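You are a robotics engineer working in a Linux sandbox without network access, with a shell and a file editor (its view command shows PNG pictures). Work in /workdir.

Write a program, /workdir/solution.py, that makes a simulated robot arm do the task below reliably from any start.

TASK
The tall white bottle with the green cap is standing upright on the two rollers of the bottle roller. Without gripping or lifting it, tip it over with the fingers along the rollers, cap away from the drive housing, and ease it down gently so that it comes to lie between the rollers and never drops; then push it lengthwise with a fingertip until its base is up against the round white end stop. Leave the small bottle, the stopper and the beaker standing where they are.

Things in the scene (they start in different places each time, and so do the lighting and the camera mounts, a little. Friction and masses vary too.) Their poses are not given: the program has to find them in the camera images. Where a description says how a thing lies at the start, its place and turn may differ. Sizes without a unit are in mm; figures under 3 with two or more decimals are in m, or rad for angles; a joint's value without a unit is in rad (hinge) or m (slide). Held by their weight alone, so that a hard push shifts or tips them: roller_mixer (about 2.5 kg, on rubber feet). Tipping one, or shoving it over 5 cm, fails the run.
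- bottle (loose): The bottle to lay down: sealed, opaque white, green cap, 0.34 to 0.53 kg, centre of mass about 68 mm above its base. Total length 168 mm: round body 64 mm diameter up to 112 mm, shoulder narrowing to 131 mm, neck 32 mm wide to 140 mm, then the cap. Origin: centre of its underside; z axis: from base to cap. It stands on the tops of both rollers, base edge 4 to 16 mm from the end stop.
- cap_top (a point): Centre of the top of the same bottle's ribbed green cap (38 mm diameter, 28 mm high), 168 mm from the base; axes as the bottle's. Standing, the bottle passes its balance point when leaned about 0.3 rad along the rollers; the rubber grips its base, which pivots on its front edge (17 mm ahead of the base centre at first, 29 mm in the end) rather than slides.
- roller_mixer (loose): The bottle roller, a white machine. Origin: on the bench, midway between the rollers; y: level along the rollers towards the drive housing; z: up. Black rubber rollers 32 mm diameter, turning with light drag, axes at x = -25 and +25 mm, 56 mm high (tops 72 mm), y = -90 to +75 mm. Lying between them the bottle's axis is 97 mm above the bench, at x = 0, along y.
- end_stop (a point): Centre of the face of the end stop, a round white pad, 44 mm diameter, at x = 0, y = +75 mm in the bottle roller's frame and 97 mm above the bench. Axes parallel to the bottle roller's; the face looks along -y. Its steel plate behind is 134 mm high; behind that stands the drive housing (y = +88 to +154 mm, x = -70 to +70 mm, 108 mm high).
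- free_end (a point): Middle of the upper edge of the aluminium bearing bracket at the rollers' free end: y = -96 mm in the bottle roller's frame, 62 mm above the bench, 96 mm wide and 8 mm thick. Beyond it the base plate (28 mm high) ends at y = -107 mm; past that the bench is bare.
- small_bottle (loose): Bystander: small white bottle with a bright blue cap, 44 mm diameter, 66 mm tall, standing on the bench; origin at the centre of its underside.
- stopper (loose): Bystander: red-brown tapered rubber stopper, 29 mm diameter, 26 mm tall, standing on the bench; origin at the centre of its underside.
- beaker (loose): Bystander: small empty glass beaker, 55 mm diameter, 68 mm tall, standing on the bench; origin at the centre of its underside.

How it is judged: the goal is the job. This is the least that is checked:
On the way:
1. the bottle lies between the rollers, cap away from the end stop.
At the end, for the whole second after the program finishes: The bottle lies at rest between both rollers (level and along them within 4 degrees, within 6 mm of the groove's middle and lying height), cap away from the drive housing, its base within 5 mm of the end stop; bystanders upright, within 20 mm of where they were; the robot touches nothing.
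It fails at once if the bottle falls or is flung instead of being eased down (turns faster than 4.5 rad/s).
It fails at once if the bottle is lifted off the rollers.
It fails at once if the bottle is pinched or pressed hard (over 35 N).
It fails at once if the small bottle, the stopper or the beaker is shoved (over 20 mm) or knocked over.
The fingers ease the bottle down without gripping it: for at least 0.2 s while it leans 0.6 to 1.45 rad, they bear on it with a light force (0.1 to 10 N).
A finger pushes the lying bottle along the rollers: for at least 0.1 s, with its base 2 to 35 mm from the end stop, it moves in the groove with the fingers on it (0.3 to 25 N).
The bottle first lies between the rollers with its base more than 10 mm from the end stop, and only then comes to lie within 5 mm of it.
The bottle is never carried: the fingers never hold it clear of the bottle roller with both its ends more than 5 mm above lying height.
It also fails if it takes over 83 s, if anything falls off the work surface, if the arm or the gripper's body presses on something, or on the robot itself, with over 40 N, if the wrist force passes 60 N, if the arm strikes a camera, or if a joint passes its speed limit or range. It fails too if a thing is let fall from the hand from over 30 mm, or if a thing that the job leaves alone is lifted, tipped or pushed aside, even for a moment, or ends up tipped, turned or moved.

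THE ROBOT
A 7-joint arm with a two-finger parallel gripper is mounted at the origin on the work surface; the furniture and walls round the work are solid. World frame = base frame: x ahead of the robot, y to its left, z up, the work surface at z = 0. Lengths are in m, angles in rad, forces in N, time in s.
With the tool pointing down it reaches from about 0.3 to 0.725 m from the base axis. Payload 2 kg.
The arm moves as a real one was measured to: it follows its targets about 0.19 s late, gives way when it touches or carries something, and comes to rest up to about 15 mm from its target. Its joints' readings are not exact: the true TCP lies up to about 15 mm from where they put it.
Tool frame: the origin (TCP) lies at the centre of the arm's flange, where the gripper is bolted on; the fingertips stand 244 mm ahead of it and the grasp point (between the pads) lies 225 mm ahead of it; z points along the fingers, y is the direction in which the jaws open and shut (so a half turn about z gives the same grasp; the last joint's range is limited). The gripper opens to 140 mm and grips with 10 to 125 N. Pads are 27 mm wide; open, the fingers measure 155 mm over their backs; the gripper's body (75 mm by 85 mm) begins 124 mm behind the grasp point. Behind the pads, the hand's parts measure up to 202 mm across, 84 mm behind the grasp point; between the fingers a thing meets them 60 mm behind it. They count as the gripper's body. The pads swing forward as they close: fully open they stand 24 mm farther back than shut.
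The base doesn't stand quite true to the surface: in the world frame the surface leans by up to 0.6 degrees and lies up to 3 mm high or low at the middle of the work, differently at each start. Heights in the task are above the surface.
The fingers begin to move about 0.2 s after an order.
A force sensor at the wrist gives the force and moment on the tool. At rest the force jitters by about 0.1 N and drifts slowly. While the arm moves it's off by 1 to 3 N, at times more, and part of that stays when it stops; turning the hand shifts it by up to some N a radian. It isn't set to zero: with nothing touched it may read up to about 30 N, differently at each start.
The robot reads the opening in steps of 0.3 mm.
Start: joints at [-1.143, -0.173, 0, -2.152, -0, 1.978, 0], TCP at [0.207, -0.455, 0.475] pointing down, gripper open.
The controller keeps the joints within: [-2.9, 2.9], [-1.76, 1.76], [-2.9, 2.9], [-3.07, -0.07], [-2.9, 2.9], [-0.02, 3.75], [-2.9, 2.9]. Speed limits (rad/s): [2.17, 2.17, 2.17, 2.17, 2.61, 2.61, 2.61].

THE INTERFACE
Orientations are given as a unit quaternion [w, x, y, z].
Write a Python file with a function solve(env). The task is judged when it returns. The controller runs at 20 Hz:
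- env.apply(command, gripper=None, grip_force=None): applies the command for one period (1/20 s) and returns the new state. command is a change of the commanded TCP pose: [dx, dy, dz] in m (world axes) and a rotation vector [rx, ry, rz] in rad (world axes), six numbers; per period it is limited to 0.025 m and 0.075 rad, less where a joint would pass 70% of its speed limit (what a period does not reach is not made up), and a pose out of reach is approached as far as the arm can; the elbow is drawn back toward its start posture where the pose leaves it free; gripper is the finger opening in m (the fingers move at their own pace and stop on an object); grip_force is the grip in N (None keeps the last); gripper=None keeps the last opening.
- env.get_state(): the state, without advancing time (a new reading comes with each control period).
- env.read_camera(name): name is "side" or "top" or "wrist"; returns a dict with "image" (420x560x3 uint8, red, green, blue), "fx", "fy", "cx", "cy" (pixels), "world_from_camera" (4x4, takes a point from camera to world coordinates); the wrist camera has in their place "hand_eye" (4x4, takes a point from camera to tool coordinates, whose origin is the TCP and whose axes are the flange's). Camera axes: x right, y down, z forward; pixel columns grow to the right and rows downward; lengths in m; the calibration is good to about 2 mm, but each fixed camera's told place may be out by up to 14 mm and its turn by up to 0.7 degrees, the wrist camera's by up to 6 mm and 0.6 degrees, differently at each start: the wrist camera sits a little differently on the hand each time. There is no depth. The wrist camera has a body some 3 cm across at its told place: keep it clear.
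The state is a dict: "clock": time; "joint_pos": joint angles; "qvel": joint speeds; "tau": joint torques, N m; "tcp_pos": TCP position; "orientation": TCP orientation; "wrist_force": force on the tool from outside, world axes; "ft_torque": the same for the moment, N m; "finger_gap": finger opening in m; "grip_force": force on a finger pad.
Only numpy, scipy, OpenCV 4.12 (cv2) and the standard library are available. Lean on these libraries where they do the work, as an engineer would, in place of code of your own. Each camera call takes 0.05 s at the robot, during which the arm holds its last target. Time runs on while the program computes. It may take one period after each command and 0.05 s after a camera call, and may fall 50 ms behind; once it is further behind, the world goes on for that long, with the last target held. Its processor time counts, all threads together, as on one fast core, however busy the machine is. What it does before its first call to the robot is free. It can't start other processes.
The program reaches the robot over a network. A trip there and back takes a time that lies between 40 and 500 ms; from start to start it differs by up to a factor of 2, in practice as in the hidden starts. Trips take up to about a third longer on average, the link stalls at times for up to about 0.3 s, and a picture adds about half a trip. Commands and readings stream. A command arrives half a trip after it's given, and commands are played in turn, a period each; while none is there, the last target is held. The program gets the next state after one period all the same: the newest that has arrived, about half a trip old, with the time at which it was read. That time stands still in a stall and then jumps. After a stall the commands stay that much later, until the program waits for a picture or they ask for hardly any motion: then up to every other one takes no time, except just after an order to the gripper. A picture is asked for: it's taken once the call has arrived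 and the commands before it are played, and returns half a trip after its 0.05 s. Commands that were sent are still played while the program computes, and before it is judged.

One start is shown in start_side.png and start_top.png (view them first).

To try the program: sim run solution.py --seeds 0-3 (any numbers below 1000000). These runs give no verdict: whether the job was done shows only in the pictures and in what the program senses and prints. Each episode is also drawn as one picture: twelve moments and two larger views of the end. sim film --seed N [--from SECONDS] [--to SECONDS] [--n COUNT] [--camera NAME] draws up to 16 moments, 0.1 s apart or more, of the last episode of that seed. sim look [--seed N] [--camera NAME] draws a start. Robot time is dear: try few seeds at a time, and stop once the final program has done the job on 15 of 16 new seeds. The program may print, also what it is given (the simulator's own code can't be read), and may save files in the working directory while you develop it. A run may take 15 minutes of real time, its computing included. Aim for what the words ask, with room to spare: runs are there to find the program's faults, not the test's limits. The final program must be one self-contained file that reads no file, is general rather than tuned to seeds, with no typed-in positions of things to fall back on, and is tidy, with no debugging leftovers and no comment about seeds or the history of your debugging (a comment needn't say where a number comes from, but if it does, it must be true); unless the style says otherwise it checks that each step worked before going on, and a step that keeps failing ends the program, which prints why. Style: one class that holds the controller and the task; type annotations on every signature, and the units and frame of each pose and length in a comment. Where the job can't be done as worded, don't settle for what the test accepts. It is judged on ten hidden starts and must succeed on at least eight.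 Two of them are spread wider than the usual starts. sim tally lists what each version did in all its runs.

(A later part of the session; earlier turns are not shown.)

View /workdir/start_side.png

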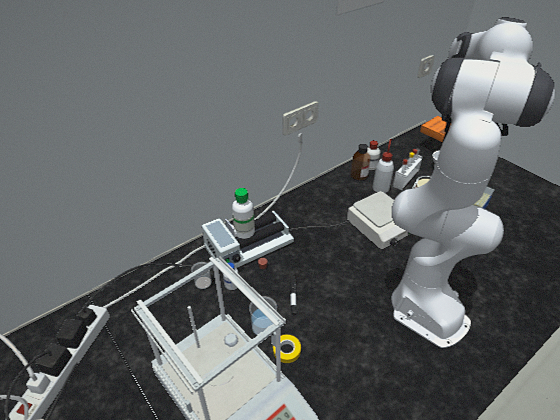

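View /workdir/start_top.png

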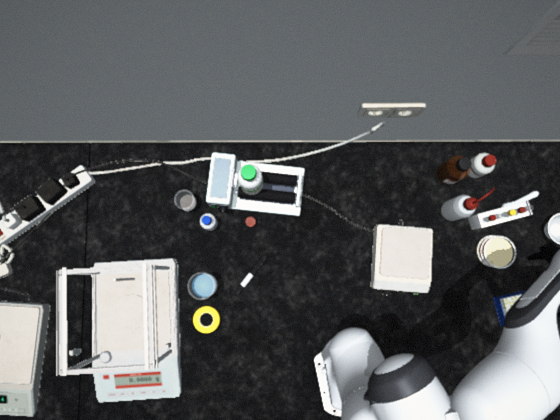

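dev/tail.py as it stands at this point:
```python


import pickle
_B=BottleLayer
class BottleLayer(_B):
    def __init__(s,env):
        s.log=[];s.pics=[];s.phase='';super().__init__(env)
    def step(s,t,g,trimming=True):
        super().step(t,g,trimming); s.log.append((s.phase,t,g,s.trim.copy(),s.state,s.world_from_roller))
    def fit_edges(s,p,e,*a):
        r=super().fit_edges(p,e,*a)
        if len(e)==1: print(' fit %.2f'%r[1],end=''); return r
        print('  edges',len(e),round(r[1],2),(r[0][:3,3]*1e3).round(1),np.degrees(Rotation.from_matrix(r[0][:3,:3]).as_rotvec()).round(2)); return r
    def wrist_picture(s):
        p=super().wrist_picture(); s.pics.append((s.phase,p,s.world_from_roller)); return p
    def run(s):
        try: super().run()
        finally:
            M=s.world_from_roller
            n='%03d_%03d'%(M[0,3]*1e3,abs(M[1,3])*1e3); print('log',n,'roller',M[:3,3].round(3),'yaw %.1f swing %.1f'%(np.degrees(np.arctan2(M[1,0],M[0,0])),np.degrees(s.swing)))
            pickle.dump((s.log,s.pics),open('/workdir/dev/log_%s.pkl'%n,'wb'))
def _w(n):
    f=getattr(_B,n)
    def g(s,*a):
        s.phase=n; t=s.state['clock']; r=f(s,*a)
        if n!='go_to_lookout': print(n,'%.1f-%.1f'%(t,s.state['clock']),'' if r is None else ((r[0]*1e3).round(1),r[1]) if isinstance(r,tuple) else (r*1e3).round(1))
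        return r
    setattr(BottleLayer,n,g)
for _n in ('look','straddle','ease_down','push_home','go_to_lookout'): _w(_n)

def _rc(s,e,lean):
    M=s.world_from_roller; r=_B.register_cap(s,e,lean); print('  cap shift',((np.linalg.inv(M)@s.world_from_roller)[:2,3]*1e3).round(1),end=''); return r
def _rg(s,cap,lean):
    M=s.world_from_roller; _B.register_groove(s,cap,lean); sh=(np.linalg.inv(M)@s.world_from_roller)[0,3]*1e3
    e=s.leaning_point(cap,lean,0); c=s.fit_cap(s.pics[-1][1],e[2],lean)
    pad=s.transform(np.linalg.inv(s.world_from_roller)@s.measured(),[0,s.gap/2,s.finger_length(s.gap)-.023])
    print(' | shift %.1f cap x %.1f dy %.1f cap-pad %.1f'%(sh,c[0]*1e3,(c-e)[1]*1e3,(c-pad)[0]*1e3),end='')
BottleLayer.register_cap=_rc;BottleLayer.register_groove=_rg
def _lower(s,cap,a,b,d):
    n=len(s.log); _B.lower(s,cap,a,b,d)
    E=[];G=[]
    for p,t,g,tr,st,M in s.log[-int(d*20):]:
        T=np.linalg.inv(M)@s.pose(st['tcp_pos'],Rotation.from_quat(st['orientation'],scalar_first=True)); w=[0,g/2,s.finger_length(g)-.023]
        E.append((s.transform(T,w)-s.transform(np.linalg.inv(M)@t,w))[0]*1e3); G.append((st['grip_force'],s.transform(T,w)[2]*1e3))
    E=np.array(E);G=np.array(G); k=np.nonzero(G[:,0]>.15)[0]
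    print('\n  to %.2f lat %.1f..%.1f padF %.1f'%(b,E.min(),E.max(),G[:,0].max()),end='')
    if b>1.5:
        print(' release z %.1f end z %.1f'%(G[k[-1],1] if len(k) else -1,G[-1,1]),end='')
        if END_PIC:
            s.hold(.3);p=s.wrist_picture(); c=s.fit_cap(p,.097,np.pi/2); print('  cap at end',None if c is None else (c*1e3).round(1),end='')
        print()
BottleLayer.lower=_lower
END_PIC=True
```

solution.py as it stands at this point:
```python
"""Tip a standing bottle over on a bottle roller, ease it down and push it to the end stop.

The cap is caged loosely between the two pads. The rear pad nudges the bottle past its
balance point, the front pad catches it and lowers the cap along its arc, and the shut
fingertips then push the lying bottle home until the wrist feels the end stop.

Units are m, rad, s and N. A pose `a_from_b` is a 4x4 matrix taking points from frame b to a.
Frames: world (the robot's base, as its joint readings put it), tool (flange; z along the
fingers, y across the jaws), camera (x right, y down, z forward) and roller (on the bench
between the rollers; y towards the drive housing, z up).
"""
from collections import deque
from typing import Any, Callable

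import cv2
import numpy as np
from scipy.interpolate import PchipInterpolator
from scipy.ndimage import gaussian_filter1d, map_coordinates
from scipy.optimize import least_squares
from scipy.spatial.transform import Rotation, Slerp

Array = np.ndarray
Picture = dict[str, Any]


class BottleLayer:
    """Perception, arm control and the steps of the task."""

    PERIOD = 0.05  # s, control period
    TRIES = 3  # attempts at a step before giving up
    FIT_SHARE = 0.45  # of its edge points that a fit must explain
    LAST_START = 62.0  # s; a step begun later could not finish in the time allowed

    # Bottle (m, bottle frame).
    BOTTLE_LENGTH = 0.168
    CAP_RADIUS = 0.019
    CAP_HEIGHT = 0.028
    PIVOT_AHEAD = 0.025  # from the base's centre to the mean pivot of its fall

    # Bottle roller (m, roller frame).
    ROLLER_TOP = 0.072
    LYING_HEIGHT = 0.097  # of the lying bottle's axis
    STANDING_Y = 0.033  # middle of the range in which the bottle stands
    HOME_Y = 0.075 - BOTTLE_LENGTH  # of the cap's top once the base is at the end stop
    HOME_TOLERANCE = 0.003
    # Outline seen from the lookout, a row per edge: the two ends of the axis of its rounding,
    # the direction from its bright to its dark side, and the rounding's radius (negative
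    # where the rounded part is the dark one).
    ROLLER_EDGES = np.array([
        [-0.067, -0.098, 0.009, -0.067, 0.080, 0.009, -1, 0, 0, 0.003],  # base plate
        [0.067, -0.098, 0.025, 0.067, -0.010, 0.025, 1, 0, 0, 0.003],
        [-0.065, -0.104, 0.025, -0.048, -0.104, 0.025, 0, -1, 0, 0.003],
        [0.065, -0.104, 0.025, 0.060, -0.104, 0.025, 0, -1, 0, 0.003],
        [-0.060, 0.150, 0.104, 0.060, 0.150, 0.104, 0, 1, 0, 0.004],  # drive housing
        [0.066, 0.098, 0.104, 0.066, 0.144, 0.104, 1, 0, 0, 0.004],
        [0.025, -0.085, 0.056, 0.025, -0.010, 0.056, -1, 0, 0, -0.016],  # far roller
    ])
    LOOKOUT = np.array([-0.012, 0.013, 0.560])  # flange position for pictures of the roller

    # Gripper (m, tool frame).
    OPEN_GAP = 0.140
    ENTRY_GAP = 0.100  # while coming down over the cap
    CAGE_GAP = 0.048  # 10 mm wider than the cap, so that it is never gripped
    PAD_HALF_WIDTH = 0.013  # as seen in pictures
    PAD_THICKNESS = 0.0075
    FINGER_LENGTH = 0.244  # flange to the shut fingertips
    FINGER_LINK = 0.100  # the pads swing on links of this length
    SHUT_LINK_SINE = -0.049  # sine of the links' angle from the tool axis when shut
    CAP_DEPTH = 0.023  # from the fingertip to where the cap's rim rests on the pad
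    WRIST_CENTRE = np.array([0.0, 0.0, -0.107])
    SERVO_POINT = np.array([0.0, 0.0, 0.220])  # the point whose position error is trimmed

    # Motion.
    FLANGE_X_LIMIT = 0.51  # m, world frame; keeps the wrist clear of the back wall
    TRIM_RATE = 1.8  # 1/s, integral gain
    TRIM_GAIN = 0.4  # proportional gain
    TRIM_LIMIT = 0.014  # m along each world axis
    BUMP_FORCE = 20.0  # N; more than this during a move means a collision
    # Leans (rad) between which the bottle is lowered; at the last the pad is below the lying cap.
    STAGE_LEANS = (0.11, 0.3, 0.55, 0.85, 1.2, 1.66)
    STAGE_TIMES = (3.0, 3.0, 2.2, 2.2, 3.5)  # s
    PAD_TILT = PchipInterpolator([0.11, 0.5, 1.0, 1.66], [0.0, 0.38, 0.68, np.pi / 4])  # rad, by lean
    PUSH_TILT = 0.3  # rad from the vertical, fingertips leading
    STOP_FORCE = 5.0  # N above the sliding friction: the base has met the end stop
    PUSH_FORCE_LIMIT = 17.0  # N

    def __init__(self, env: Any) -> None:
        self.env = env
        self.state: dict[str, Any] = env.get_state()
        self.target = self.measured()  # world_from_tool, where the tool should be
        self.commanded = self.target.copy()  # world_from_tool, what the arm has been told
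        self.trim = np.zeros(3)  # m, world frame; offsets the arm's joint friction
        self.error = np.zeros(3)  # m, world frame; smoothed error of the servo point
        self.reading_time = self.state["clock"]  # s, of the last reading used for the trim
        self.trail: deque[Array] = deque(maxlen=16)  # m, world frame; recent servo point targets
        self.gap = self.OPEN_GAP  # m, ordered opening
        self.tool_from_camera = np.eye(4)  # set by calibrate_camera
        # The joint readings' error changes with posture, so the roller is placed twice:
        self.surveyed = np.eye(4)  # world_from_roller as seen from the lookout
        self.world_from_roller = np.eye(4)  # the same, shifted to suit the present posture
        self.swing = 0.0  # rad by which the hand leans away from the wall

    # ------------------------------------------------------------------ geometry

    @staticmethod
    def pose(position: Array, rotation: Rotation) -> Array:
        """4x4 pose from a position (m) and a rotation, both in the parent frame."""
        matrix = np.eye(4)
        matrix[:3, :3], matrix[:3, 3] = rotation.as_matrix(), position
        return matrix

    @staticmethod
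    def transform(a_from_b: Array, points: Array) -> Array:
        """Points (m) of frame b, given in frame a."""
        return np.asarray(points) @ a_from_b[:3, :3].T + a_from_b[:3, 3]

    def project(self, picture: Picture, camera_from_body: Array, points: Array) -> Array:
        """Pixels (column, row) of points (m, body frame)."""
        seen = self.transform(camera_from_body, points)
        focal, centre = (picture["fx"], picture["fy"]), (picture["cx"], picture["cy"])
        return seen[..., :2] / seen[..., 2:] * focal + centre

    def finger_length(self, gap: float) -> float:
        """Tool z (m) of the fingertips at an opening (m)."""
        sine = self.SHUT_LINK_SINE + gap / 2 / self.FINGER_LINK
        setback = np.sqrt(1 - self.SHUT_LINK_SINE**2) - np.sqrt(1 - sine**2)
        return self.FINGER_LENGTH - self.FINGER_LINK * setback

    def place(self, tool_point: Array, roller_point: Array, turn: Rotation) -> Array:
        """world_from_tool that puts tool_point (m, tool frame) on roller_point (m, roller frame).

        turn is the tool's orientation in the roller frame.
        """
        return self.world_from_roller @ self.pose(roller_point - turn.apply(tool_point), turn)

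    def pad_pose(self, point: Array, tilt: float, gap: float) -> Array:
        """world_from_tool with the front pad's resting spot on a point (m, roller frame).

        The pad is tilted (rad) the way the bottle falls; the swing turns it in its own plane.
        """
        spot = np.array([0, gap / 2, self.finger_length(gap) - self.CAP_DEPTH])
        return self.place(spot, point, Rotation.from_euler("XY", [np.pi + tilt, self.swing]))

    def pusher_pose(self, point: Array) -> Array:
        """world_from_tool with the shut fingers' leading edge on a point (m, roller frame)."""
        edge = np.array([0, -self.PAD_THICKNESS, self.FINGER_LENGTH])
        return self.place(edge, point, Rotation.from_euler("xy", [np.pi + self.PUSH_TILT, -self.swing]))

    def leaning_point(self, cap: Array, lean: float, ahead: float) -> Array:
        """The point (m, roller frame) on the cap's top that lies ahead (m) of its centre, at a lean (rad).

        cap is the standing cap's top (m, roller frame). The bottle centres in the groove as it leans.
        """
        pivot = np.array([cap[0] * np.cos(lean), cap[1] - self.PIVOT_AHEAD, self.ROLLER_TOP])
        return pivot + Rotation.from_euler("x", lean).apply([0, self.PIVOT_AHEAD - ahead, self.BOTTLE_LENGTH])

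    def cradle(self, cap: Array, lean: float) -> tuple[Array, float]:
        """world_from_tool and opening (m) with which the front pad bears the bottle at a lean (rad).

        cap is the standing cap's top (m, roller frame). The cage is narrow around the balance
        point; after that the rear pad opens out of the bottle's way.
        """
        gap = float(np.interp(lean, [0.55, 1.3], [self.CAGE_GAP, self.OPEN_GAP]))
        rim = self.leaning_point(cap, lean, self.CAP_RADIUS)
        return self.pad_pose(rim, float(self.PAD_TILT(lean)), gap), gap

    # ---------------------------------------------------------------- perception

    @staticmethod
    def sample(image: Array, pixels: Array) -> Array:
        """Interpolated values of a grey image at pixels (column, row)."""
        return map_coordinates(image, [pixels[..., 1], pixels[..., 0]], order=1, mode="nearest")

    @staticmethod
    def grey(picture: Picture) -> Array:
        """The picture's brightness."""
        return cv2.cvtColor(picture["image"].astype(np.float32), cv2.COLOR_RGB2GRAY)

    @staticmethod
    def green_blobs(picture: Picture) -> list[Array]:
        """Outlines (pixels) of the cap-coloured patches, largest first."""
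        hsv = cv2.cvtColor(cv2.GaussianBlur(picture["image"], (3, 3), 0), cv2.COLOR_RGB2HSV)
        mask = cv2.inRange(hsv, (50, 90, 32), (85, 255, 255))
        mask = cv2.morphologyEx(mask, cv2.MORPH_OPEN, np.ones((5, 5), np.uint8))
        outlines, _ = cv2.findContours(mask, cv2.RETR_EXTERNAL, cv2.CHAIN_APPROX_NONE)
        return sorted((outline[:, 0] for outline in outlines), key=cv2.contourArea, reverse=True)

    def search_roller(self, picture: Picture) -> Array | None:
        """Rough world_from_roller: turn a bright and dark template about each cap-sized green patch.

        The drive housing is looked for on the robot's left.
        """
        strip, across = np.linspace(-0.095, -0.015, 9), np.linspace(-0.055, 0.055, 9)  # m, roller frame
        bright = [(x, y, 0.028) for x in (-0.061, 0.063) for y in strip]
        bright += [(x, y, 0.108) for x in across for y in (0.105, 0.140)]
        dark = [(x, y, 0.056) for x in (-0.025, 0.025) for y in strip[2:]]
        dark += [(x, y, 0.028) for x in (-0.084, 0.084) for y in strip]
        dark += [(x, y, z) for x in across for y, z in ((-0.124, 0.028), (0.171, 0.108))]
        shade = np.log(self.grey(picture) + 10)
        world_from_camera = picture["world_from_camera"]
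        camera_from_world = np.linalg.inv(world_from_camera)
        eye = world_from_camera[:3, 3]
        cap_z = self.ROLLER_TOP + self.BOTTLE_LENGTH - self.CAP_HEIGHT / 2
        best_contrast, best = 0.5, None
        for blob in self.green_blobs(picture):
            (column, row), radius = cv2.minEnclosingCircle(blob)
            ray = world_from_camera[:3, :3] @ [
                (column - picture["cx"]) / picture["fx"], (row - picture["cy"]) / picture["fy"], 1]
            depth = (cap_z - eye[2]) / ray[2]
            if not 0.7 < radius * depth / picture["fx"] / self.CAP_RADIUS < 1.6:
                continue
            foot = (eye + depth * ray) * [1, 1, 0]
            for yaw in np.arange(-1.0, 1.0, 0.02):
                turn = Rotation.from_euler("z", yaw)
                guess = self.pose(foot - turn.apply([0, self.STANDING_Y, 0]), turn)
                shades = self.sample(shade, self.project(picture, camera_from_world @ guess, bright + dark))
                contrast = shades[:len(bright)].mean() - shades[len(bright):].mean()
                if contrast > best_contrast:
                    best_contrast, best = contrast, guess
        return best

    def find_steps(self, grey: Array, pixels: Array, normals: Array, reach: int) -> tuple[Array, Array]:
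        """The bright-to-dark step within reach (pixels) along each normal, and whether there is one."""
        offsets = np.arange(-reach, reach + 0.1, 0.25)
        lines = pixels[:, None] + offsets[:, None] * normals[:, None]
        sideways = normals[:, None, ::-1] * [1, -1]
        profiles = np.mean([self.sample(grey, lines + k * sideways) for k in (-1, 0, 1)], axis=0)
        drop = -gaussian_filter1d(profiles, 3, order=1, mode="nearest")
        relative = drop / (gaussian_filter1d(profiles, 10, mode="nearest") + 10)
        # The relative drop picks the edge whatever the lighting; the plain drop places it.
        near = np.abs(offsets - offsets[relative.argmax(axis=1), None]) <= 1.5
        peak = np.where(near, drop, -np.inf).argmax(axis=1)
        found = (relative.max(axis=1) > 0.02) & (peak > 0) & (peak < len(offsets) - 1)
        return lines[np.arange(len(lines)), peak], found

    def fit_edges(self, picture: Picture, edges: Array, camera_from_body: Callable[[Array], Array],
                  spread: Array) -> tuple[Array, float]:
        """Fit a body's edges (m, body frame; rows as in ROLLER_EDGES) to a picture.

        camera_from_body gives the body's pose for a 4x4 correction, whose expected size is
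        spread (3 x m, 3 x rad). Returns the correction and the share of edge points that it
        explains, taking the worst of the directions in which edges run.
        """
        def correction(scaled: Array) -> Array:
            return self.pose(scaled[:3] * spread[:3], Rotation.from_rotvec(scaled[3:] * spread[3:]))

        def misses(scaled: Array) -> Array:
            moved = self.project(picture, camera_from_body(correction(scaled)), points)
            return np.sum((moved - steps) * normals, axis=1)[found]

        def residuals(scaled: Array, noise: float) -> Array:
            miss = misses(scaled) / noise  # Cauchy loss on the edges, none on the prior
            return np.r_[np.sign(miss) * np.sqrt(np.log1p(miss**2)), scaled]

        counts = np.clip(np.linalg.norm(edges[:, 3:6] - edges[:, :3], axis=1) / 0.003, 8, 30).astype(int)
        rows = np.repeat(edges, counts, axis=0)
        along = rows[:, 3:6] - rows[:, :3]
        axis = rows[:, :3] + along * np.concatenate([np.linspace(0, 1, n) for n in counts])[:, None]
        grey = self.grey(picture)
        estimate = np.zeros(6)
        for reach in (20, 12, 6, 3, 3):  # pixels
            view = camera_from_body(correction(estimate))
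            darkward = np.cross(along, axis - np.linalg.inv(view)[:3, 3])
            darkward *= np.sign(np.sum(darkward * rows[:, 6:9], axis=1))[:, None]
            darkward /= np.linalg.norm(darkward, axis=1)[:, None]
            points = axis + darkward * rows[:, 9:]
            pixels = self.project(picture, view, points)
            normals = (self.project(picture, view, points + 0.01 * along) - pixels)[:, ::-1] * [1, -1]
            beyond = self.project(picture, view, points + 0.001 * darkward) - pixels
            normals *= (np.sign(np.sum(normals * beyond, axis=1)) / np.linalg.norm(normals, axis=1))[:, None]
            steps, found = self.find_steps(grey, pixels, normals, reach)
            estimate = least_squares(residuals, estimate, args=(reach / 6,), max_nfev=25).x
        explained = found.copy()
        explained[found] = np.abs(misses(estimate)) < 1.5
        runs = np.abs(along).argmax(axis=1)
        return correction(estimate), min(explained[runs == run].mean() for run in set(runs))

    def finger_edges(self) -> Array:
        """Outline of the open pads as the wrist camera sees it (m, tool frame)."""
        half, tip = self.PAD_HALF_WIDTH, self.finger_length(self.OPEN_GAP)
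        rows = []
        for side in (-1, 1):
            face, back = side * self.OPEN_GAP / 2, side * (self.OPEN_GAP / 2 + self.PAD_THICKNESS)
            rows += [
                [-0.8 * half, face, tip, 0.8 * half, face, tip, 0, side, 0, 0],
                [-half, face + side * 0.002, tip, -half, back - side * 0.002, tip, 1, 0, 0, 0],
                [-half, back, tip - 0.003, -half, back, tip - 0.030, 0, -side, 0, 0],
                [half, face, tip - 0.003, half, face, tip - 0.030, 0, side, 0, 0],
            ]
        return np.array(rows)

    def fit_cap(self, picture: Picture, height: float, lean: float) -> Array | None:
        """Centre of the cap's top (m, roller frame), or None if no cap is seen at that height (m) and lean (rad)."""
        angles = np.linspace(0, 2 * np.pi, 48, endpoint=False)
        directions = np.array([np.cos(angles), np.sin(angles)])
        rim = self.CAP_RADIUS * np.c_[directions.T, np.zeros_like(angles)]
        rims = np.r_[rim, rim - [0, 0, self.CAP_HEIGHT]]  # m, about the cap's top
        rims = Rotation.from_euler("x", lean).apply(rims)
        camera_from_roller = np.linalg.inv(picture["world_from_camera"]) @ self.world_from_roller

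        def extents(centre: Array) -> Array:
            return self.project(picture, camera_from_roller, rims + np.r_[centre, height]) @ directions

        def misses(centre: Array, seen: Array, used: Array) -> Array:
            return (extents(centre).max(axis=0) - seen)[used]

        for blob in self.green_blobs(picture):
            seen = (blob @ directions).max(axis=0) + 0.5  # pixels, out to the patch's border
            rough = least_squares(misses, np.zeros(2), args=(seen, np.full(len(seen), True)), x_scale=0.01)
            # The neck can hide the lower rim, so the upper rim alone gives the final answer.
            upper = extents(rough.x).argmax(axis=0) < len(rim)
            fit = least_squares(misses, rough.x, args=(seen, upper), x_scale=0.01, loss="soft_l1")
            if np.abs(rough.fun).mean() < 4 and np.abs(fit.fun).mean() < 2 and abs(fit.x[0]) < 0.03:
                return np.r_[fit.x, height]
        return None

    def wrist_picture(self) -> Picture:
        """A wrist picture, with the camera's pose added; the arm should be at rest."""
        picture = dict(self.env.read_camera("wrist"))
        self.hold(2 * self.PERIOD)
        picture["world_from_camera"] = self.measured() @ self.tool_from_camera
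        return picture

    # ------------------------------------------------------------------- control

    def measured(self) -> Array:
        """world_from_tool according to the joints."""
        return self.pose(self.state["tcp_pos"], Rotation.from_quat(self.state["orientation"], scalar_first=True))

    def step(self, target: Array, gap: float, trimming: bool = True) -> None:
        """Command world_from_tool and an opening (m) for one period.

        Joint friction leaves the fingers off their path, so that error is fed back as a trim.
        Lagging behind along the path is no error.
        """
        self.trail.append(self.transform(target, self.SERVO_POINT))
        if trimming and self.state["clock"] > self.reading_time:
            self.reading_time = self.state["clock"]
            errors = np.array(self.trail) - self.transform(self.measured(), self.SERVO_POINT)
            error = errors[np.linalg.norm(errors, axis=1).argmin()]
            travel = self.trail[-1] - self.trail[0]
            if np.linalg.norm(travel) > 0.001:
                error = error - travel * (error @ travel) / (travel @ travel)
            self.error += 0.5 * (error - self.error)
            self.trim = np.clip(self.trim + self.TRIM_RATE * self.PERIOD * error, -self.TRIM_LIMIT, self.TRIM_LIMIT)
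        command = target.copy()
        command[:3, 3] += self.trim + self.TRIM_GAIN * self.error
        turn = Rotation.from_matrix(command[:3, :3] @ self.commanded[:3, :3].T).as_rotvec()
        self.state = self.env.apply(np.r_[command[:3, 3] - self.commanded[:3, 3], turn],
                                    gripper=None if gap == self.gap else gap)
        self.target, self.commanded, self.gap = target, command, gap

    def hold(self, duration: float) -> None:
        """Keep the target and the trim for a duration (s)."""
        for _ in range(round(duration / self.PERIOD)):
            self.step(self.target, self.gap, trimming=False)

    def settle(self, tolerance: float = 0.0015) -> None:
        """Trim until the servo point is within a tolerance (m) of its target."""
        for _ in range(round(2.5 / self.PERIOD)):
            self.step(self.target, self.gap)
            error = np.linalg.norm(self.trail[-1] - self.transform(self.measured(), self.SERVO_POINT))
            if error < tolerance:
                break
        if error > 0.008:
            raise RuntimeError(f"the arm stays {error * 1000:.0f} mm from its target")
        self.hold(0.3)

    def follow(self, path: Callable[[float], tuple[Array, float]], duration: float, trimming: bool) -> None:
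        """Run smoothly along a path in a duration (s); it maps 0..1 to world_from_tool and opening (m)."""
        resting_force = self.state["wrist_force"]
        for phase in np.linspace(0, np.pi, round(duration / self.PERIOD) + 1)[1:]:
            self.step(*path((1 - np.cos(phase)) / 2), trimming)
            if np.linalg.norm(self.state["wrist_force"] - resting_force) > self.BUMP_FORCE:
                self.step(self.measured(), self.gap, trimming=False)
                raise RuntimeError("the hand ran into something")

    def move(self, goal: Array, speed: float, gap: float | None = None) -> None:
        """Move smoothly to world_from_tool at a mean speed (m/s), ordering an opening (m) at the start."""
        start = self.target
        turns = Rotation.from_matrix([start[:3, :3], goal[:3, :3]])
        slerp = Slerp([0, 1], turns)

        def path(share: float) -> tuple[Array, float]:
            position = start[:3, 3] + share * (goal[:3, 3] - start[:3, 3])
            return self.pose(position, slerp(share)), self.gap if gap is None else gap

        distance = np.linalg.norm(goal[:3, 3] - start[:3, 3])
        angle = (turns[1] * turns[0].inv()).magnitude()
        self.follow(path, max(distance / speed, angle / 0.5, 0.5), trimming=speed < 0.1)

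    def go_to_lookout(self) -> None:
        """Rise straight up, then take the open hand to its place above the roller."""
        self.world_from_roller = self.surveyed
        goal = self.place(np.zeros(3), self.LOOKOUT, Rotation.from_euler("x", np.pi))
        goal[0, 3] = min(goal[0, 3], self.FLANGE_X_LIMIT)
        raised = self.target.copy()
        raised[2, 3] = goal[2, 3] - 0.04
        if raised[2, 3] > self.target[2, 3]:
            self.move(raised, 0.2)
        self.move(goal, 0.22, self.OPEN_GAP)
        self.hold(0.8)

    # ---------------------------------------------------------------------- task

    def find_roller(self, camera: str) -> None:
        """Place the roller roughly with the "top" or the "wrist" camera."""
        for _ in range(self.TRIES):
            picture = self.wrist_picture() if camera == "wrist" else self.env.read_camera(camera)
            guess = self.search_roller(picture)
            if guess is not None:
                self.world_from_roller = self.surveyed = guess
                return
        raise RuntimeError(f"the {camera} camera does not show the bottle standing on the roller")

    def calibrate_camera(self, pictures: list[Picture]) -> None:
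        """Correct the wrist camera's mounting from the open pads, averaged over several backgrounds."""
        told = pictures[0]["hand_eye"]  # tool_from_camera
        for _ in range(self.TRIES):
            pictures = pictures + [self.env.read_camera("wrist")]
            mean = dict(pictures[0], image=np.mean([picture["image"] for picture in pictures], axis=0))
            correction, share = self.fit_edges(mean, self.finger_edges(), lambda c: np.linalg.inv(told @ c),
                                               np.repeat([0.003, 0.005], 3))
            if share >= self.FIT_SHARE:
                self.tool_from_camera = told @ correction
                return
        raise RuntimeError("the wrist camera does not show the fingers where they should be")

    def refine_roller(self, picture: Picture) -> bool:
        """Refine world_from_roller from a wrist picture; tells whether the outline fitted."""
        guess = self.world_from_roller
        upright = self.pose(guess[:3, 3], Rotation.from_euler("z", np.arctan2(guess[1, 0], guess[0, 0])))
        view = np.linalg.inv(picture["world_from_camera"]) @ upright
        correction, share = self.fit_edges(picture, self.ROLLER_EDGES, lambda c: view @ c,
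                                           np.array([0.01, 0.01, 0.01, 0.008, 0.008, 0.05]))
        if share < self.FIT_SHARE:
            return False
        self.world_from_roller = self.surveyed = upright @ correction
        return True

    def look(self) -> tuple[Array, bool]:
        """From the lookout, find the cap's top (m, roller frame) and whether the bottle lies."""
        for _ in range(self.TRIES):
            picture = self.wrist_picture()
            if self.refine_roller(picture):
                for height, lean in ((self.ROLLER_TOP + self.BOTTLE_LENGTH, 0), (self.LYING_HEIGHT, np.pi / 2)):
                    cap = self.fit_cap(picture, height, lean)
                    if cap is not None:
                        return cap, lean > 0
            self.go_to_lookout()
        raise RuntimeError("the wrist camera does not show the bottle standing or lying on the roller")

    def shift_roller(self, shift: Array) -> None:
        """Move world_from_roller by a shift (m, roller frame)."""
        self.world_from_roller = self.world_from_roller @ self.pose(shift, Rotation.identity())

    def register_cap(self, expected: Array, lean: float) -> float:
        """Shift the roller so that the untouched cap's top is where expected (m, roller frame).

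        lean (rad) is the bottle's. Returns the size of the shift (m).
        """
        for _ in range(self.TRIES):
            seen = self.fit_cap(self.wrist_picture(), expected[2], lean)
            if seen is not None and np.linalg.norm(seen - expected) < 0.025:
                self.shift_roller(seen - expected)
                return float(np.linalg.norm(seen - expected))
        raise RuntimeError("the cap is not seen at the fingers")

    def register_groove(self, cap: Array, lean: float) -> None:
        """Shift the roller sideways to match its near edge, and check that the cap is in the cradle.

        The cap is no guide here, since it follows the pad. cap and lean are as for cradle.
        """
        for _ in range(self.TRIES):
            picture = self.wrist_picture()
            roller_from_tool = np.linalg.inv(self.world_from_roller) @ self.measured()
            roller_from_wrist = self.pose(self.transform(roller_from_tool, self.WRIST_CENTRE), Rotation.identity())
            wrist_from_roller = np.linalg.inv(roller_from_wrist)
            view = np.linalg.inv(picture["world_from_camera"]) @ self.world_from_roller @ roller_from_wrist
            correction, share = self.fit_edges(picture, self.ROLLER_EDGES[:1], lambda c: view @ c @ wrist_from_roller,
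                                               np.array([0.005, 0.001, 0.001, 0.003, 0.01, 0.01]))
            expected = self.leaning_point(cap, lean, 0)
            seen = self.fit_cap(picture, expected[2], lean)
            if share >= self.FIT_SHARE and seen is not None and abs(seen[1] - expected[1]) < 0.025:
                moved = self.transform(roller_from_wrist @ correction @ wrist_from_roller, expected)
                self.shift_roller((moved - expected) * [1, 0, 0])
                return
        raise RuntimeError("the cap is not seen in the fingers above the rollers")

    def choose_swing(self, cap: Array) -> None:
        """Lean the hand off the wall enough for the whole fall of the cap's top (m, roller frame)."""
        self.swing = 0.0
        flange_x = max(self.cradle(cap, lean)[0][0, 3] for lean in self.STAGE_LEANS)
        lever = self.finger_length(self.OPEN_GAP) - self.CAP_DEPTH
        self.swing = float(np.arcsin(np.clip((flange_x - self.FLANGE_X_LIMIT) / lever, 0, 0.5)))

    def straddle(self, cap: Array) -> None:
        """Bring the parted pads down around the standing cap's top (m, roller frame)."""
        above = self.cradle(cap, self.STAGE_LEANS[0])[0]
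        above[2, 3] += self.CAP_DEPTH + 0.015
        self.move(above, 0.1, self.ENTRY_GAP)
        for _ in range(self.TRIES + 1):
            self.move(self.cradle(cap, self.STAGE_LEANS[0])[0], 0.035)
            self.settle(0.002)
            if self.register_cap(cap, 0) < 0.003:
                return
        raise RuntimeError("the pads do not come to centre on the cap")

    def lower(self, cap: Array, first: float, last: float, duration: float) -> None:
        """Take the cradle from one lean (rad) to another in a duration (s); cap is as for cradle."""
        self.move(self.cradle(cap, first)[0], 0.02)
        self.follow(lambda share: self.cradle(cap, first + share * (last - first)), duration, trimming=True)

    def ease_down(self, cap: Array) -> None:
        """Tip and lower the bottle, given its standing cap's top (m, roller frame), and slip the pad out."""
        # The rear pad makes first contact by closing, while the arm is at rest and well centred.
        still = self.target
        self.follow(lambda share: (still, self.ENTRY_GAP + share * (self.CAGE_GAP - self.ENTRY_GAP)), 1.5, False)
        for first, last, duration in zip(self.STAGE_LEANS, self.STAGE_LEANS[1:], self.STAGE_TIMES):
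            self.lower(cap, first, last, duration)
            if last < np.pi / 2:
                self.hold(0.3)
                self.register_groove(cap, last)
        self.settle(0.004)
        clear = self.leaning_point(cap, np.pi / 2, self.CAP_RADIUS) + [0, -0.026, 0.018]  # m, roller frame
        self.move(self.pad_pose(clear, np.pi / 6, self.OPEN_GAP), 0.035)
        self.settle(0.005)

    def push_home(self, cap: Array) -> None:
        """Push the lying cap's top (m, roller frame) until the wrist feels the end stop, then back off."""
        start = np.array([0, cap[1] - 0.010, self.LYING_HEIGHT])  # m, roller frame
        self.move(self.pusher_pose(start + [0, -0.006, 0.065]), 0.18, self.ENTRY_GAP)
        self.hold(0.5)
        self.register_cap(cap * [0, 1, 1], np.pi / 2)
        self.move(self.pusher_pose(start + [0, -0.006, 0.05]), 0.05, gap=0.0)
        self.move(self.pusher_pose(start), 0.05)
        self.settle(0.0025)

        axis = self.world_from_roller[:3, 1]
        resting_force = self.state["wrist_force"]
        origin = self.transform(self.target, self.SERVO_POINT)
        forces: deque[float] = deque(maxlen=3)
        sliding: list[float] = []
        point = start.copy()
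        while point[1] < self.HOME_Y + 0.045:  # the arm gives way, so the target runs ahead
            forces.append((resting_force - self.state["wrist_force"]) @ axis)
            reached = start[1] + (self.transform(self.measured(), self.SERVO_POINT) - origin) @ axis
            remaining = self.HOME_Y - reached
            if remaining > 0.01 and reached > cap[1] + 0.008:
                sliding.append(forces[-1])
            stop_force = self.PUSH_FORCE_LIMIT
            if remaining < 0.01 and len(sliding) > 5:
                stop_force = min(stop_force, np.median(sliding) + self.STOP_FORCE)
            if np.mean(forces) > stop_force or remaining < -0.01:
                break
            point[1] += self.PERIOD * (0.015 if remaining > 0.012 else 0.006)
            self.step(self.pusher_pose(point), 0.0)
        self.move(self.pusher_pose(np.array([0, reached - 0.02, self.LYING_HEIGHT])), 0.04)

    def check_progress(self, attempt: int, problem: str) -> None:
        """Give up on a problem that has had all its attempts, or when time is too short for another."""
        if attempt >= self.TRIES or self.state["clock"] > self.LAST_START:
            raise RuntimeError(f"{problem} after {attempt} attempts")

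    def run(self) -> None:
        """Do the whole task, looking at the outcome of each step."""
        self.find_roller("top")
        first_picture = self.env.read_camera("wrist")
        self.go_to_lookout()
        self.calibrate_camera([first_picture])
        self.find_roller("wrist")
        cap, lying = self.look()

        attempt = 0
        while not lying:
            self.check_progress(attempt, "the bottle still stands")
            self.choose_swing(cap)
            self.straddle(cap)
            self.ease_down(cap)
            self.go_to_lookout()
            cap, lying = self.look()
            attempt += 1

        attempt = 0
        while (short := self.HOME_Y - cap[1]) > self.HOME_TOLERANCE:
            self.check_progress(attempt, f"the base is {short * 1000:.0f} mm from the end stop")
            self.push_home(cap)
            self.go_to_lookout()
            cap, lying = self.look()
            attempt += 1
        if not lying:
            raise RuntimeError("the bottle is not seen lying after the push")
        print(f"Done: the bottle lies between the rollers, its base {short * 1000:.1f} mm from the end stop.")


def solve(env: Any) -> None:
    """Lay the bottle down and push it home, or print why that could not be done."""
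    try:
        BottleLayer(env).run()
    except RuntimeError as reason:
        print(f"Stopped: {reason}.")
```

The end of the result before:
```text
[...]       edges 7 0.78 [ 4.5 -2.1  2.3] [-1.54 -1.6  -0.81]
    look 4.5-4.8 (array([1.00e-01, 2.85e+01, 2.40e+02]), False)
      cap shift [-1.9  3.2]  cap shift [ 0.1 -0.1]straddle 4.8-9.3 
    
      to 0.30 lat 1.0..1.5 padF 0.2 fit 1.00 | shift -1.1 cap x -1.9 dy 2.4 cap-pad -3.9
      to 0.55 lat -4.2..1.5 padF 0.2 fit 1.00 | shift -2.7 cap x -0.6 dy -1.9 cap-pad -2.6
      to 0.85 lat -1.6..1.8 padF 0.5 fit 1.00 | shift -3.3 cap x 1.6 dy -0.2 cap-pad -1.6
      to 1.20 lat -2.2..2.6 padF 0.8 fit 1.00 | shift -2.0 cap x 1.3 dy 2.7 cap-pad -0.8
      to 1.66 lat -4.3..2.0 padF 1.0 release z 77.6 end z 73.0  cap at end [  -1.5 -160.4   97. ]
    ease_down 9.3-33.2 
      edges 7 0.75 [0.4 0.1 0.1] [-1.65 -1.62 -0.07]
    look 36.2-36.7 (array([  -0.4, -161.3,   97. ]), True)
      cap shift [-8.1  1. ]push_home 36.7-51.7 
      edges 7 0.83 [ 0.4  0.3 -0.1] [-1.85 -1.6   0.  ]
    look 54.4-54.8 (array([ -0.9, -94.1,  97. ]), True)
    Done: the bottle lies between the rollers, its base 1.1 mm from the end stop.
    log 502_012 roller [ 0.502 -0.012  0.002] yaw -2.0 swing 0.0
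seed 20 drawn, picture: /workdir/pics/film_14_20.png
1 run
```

```bash
cd /workdir; python3 - <<'E'
s=open('solution.py').read()
def rep(a,b):
    global s
    assert s.count(a)==1,a
    s=s.replace(a,b)
def between(a,b,new):
    global s
    i=s.index(a); j=s.index(b,i); s=s[:i]+new+s[j:]
rep('''        pivot = np.array([cap[0] * np.cos(lean), cap[1]''','''        off_centre = np.interp(lean, self.STAGE_LEANS[:2], [cap[0], 0])
        pivot = np.array([off_centre, cap[1]''')
rep("TRIM_LIMIT = 0.014","TRIM_LIMIT = 0.018")
rep("FLANGE_X_LIMIT = 0.51 ","FLANGE_X_LIMIT = 0.515 ")
rep("PUSH_FORCE_LIMIT = 17.0","PUSH_FORCE_LIMIT = 14.0")
rep("    LAST_START = 62.0  # s; a step begun later could not finish in the time allowed","    LAST_PUSH = 63.0  # s; a push begun later might not finish in the time allowed")
rep("    HOME_TOLERANCE = 0.003\n","    HOME_TOLERANCE = 0.003\n    GROOVE_TOLERANCE = 0.008  # in x, for the lying cap\n")
rep('''        self.swing = 0.0  # rad by which the hand leans away from the wall
''','''        self.swing = 0.0  # rad by which the hand leans away from the wall
        self.sliding: list[float] = []  # N, forces felt while the bottle slid freely
''')
between("    def look(","    def shift_roller",'''    def look(self, lying: bool) -> Array:
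        """From the lookout, place the roller and return the cap's top (m, roller frame), lying or standing."""
        height, lean = (self.LYING_HEIGHT, np.pi / 2) if lying else (self.ROLLER_TOP + self.BOTTLE_LENGTH, 0)
        for _ in range(self.TRIES):
            picture = self.wrist_picture()
            cap = self.fit_cap(picture, height, lean) if self.refine_roller(picture) else None
            if cap is not None and not (lying and abs(cap[0]) > self.GROOVE_TOLERANCE):
                return cap
            self.go_to_lookout()
        raise RuntimeError(f"the bottle is not seen {'lying between' if lying else 'standing on'} the rollers")

''')
between("        axis = self.world_from_roller[:3, 1]","def solve",'''        axis = self.world_from_roller[:3, 1]  # the push's direction, world frame
        resting_force = self.state["wrist_force"]
        origin = self.transform(self.target, self.SERVO_POINT)  # m, world frame
        forces: deque[float] = deque(maxlen=3)
        point = start.copy()
        while point[1] < self.HOME_Y + 0.045:  # the arm gives way, so the target runs ahead
            forces.append((resting_force - self.state["wrist_force"]) @ axis)
            reached = start[1] + (self.transform(self.measured(), self.SERVO_POINT) - origin) @ axis
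            remaining = self.HOME_Y - reached  # m along the rollers
            if remaining > 0.01 and reached > cap[1] + 0.008:
                self.sliding.append(forces[-1])
            stop_force = self.PUSH_FORCE_LIMIT
            if remaining < 0.01 and self.sliding:
                stop_force = min(stop_force, np.median(self.sliding) + self.STOP_FORCE)
            if np.mean(forces) > stop_force or remaining < -0.01:
                break
            point[1] += self.PERIOD * (0.015 if remaining > 0.012 else 0.006)
            self.step(self.pusher_pose(point), 0.0)
        self.move(self.pusher_pose(np.array([0, reached - 0.02, self.LYING_HEIGHT])), 0.04)
        self.hold(0.3)

    def run(self) -> None:
        """Do the whole task, looking at the outcome of each step."""
        self.find_roller("top")
        first_picture = self.env.read_camera("wrist")
        self.go_to_lookout()
        self.calibrate_camera([first_picture])
        self.find_roller("wrist")
        cap = self.look(lying=False)  # m, roller frame

        self.choose_swing(cap)
        self.straddle(cap)
        self.ease_down(cap)
        self.go_to_lookout()
        cap = self.look(lying=True)

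        for _ in range(self.TRIES):
            self.push_home(cap)
            self.go_to_lookout()
            cap = self.look(lying=True)
            short = self.HOME_Y - cap[1]  # m from the base to the end stop
            if short < self.HOME_TOLERANCE:
                print(f"Done: the bottle lies between the rollers, its base {short * 1000:.1f} mm from the end stop.")
                return
            if self.state["clock"] > self.LAST_PUSH:
                break
        raise RuntimeError(f"the base stays {short * 1000:.0f} mm from the end stop")


''')
open('solution.py','w').write(s)
t=open('dev/tail.py').read()
t=t.replace("END_PIC=True","END_PIC=False").replace("def g(s,*a):","def g(s,*a,**k):").replace("r=f(s,*a)\n","r=f(s,*a,**k)\n")
t=t.replace("print('log',n,","print('maxtrim %.1f slide %.1f'%(max(abs(l[3]).max() for l in s.log)*1e3,np.median(s.sliding or [0])),'log',n,")
open('dev/tail.py','w').write(t)
E
cat solution.py dev/tail.py > dev/run.py; sim run dev/run.py --seeds 100-103; sed -n 1,130p solution.py
```

View /workdir/pics/film_13_14.png

```text
seed 100: ran (55.66 s)
  peaks (forces smoothed over 0.04 s; joint_speed as a share of its limit): {'wrist_N': 12.08, 'joint_speed': 0.38}
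  printed:
      edges 8 1.0 [ 0.7 -3.3 -0.1] [-0.23 -0.04 -0.29]
      edges 7 0.98 [ 4.2 -4.3 -1.9] [-1.19 -1.15  3.3 ]
    look 4.7-5.0 [  2.6  32.5 240. ]
      cap shift [-1.9  2.9]  cap shift [ 0.1 -0.3]straddle 5.0-9.6 
    
      to 0.30 lat -0.9..3.6 padF 0.3 fit 1.00 | shift -1.2 cap x -4.0 dy 5.2 cap-pad -4.2
      to 0.55 lat -0.6..0.0 padF 0.2 fit 1.00 | shift -1.9 cap x -5.5 dy -1.8 cap-pad -7.4
      to 0.85 lat -0.9..1.8 padF 0.6 fit 1.00 | shift -3.0 cap x -5.3 dy -2.6 cap-pad -8.3
      to 1.20 lat -1.5..2.6 padF 0.9 fit 1.00 | shift -2.0 cap x -7.4 dy -0.7 cap-pad -7.9
      to 1.66 lat -5.4..2.3 padF 1.3 release z 76.0 end z 73.2
    ease_down 9.6-33.2 
      edges 7 0.75 [0.2 1.5 0.2] [-1.36 -0.95  0.03]
    look 36.2-36.5 [  -1.9 -157.4   97. ]
      cap shift [-8.7 -1.6]push_home 36.5-51.1 
      edges 7 0.88 [ 0.3  0.4 -0.1] [-1.22 -1.07 -0.01]
    look 53.8-54.3 [ -1.  -94.6  97. ]
    Done: the bottle lies between the rollers, its base 1.6 mm from the end stop.
    maxtrim 13.7 slide 4.1 log 487_053 roller [ 0.487  0.054 -0.002] yaw -13.8 swing 0.0
seed 101: ran (55.59 s)
  peaks (forces smoothed over 0.04 s; joint_speed as a share of its limit): {'wrist_N': 7.74, 'joint_speed': 0.39}
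  printed:
      edges 8 1.0 [-0.1 -2.5  1.7] [-0.16 -0.01  0.38]
      edges 7 0.96 [ 8.3 -9.8 -0.7] [-1.14 -2.28  0.74]
    look 5.3-5.5 [  1.2  38.  240. ]
      cap shift [-2.8  2.5]  cap shift [0.  0.2]straddle 5.5-10.4 
    
      to 0.30 lat -0.6..3.2 padF 0.2 fit 1.00 | shift -0.7 cap x 0.2 dy 6.0 cap-pad 0.1
      to 0.55 lat -0.6..0.1 padF 0.1 fit 1.00 | shift -2.1 cap x 1.8 dy -1.5 cap-pad -0.5
      to 0.85 lat -0.4..2.1 padF 0.5 fit 1.00 | shift -3.1 cap x 2.9 dy -1.9 cap-pad -0.2
      to 1.20 lat -2.9..2.9 padF 0.8 fit 1.00 | shift -2.5 cap x 0.1 dy -0.2 cap-pad 0.1
      to 1.66 lat -4.8..0.4 padF 1.0 release z 75.1 end z 73.7
    ease_down 10.4-34.4 
      edges 7 0.72 [ 0.3  0.8 -1.5] [-1.84 -1.5   0.17]
    look 37.3-37.7 [  -2.3 -151.8   97. ]
      cap shift [-9.8 -1.2]push_home 37.7-51.0 
      edges 7 0.86 [ 0.3 -0.1  0.2] [-1.53 -1.8  -0.12]
    look 53.7-54.2 [ -1.6 -95.1  97. ]
    Done: the bottle lies between the rollers, its base 2.1 mm from the end stop.
    maxtrim 7.8 slide 1.6 log 536_177 roller [ 0.537  0.178 -0.002] yaw -0.3 swing 2.8
seed 102: ran (57.19 s)
  peaks (forces smoothed over 0.04 s; joint_speed as a share of its limit): {'wrist_N': 7.64, 'joint_speed': 0.34}
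  printed:
      edges 8 1.0 [ 1.4  3.3 -3.9] [-0.41 -0.13  0.16]
      edges 7 0.98 [ 1.6 -1.7 -2.5] [-0.47 -1.52 -4.07]
    look 4.6-4.9 [  2.   32.7 240. ]
      cap shift [-2.2  2.4]  cap shift [-0.1 -0. ]straddle 4.9-11.2 
    
      to 0.30 lat -1.2..1.2 padF 0.3 fit 1.00 | shift -1.2 cap x 1.3 dy 2.6 cap-pad -0.1
      to 0.55 lat -2.4..1.1 padF 0.3 fit 1.00 | shift -2.6 cap x -3.2 dy -4.2 cap-pad -3.6
      to 0.85 lat -2.7..0.5 padF 0.6 fit 1.00 | shift -3.0 cap x 0.2 dy -1.2 cap-pad -2.6
      to 1.20 lat -1.8..2.2 padF 1.0 fit 1.00 | shift -2.2 cap x -0.6 dy 1.5 cap-pad -2.4
      to 1.66 lat -5.2..1.8 padF 1.1 release z 78.8 end z 73.2
    ease_down 11.2-35.0 
      edges 7 0.75 [ 0.4 -0.2 -0.3] [-0.87 -1.13  0.05]
    look 38.0-38.2 [  -0.7 -155.7   97. ]
      cap shift [-8.9 -0.2]push_home 38.2-52.8 
      edges 7 0.88 [ 0.1  0.5 -0.1] [-0.79 -1.4  -0.08]
    look 55.5-55.8 [ -0.  -94.5  97. ]
    Done: the bottle lies between the rollers, its base 1.5 mm from the end stop.
    maxtrim 9.5 slide 1.4 log 512_013 roller [ 0.512 -0.013 -0.003] yaw -7.5 swing 0.0
seed 103: ran (56.07 s)
  peaks (forces smoothed over 0.04 s; joint_speed as a share of its limit): {'wrist_N': 7.46, 'joint_speed': 0.36}
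  printed:
      edges 8 1.0 [-2.3 -2.1 -0.5] [-0.24 -0.05 -0.09]
      edges 7 0.98 [ 4.7  0.4 -2.3] [-1.47 -1.55  1.8 ]
    look 4.6-4.8 [  2.5  26.7 240. ]
      cap shift [-1.2  4.1]  cap shift [ 0.1 -0.2]straddle 4.8-9.3 
    
      to 0.30 lat -0.6..2.2 padF 0.2 fit 0.97 | shift -1.4 cap x -1.5 dy 3.2 cap-pad -3.0
      to 0.55 lat -1.6..1.9 padF 0.1 fit 1.00 | shift -2.6 cap x -4.7 dy -1.9 cap-pad -7.2
      to 0.85 lat -2.3..2.5 padF 0.3 fit 1.00 | shift -2.8 cap x -3.6 dy 0.4 cap-pad -7.0
      to 1.20 lat -2.6..2.8 padF 0.5 fit 1.00 | shift -1.5 cap x -4.7 dy 2.5 cap-pad -6.4
      to 1.66 lat -3.9..1.8 padF 0.8 release z 78.1 end z 72.7
    ease_down 9.3-32.8 
      edges 7 0.76 [-0.5 -0.2 -0.4] [-1.77 -1.14 -0.11]
    look 35.8-36.0 [  -0.7 -162.    97. ]
      cap shift [-8.9  1.7]push_home 36.0-51.6 
      edges 7 0.89 [0.6 0.9 0.2] [-1.4  -1.36  0.02]
    look 54.3-54.7 [ -0.4 -94.2  97. ]
    Done: the bottle lies between the rollers, its base 1.2 mm from the end stop.
    maxtrim 8.8 slide 1.2 log 522_015 roller [ 0.523 -0.015 -0.003] yaw 6.3 swing 8.4
seed 100 drawn, picture: /workdir/pics/film_18_100.png
seed 101 drawn, picture: /workdir/pics/film_18_101.png
seed 102 drawn, picture: /workdir/pics/film_18_102.png
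seed 103 drawn, picture: /workdir/pics/film_18_103.png
4 run
"""Tip a standing bottle over on a bottle roller, ease it down and push it to the end stop.

The cap is caged loosely between the two pads. The rear pad nudges the bottle past its
balance point, the front pad catches it and lowers the cap along its arc, and the shut
fingertips then push the lying bottle home until the wrist feels the end stop.

Units are m, rad, s and N. A pose `a_from_b` is a 4x4 matrix taking points from frame b to a.
Frames: world (the robot's base, as its joint readings put it), tool (flange; z along the
fingers, y across the jaws), camera (x right, y down, z forward) and roller (on the bench
between the rollers; y towards the drive housing, z up).
"""
from collections import deque
from typing import Any, Callable

import cv2
import numpy as np
from scipy.interpolate import PchipInterpolator
from scipy.ndimage import gaussian_filter1d, map_coordinates
from scipy.optimize import least_squares
from scipy.spatial.transform import Rotation, Slerp

Array = np.ndarray
Picture = dict[str, Any]


class BottleLayer:
    """Perception, arm control and the steps of the task."""

    PERIOD = 0.05  # s, control period
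    TRIES = 3  # attempts at a step before giving up
    FIT_SHARE = 0.45  # of its edge points that a fit must explain
    LAST_PUSH = 63.0  # s; a push begun later might not finish in the time allowed

    # Bottle (m, bottle frame).
    BOTTLE_LENGTH = 0.168
    CAP_RADIUS = 0.019
    CAP_HEIGHT = 0.028
    PIVOT_AHEAD = 0.025  # from the base's centre to the mean pivot of its fall

    # Bottle roller (m, roller frame).
    ROLLER_TOP = 0.072
    LYING_HEIGHT = 0.097  # of the lying bottle's axis
    STANDING_Y = 0.033  # middle of the range in which the bottle stands
    HOME_Y = 0.075 - BOTTLE_LENGTH  # of the cap's top once the base is at the end stop
    HOME_TOLERANCE = 0.003
    GROOVE_TOLERANCE = 0.008  # in x, for the lying cap
    # Outline seen from the lookout, a row per edge: the two ends of the axis of its rounding,
    # the direction from its bright to its dark side, and the rounding's radius (negative
    # where the rounded part is the dark one).
    ROLLER_EDGES = np.array([
        [-0.067, -0.098, 0.009, -0.067, 0.080, 0.009, -1, 0, 0, 0.003],  # base plate
        [0.067, -0.098, 0.025, 0.067, -0.010, 0.025, 1, 0, 0, 0.003],
        [-0.065, -0.104, 0.025, -0.048, -0.104, 0.025, 0, -1, 0, 0.003],
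        [0.065, -0.104, 0.025, 0.060, -0.104, 0.025, 0, -1, 0, 0.003],
        [-0.060, 0.150, 0.104, 0.060, 0.150, 0.104, 0, 1, 0, 0.004],  # drive housing
        [0.066, 0.098, 0.104, 0.066, 0.144, 0.104, 1, 0, 0, 0.004],
        [0.025, -0.085, 0.056, 0.025, -0.010, 0.056, -1, 0, 0, -0.016],  # far roller
    ])
    LOOKOUT = np.array([-0.012, 0.013, 0.560])  # flange position for pictures of the roller

    # Gripper (m, tool frame).
    OPEN_GAP = 0.140
    ENTRY_GAP = 0.100  # while coming down over the cap
    CAGE_GAP = 0.048  # 10 mm wider than the cap, so that it is never gripped
    PAD_HALF_WIDTH = 0.013  # as seen in pictures
    PAD_THICKNESS = 0.0075
    FINGER_LENGTH = 0.244  # flange to the shut fingertips
    FINGER_LINK = 0.100  # the pads swing on links of this length
    SHUT_LINK_SINE = -0.049  # sine of the links' angle from the tool axis when shut
    CAP_DEPTH = 0.023  # from the fingertip to where the cap's rim rests on the pad
    WRIST_CENTRE = np.array([0.0, 0.0, -0.107])
    SERVO_POINT = np.array([0.0, 0.0, 0.220])  # the point whose position error is trimmed

    # Motion.
    FLANGE_X_LIMIT = 0.515  # m, world frame; keeps the wrist clear of the back wall
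    TRIM_RATE = 1.8  # 1/s, integral gain
    TRIM_GAIN = 0.4  # proportional gain
    TRIM_LIMIT = 0.018  # m along each world axis
    BUMP_FORCE = 20.0  # N; more than this during a move means a collision
    # Leans (rad) between which the bottle is lowered; at the last the pad is below the lying cap.
    STAGE_LEANS = (0.11, 0.3, 0.55, 0.85, 1.2, 1.66)
    STAGE_TIMES = (3.0, 3.0, 2.2, 2.2, 3.5)  # s
    PAD_TILT = PchipInterpolator([0.11, 0.5, 1.0, 1.66], [0.0, 0.38, 0.68, np.pi / 4])  # rad, by lean
    PUSH_TILT = 0.3  # rad from the vertical, fingertips leading
    STOP_FORCE = 5.0  # N above the sliding friction: the base has met the end stop
    PUSH_FORCE_LIMIT = 14.0  # N

    def __init__(self, env: Any) -> None:
        self.env = env
        self.state: dict[str, Any] = env.get_state()
        self.target = self.measured()  # world_from_tool, where the tool should be
        self.commanded = self.target.copy()  # world_from_tool, what the arm has been told
        self.trim = np.zeros(3)  # m, world frame; offsets the arm's joint friction
        self.error = np.zeros(3)  # m, world frame; smoothed error of the servo point
        self.reading_time = self.state["clock"]  # s, of the last reading used for the trim
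        self.trail: deque[Array] = deque(maxlen=16)  # m, world frame; recent servo point targets
        self.gap = self.OPEN_GAP  # m, ordered opening
        self.tool_from_camera = np.eye(4)  # set by calibrate_camera
        # The joint readings' error changes with posture, so the roller is placed twice:
        self.surveyed = np.eye(4)  # world_from_roller as seen from the lookout
        self.world_from_roller = np.eye(4)  # the same, shifted to suit the present posture
        self.swing = 0.0  # rad by which the hand leans away from the wall
        self.sliding: list[float] = []  # N, forces felt while the bottle slid freely

    # ------------------------------------------------------------------ geometry

    @staticmethod
    def pose(position: Array, rotation: Rotation) -> Array:
        """4x4 pose from a position (m) and a rotation, both in the parent frame."""
        matrix = np.eye(4)
        matrix[:3, :3], matrix[:3, 3] = rotation.as_matrix(), position
        return matrix

    @staticmethod
    def transform(a_from_b: Array, points: Array) -> Array:
        """Points (m) of frame b, given in frame a."""
        return np.asarray(points) @ a_from_b[:3, :3].T + a_from_b[:3, 3]

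    def project(self, picture: Picture, camera_from_body: Array, points: Array) -> Array:
        """Pixels (column, row) of points (m, body frame)."""
        seen = self.transform(camera_from_body, points)
        focal, centre = (picture["fx"], picture["fy"]), (picture["cx"], picture["cy"])
        return seen[..., :2] / seen[..., 2:] * focal + centre

    def finger_length(self, gap: float) -> float:
        """Tool z (m) of the fingertips at an opening (m)."""
        sine = self.SHUT_LINK_SINE + gap / 2 / self.FINGER_LINK
        setback = np.sqrt(1 - self.SHUT_LINK_SINE**2) - np.sqrt(1 - sine**2)
        return self.FINGER_LENGTH - self.FINGER_LINK * setback
```

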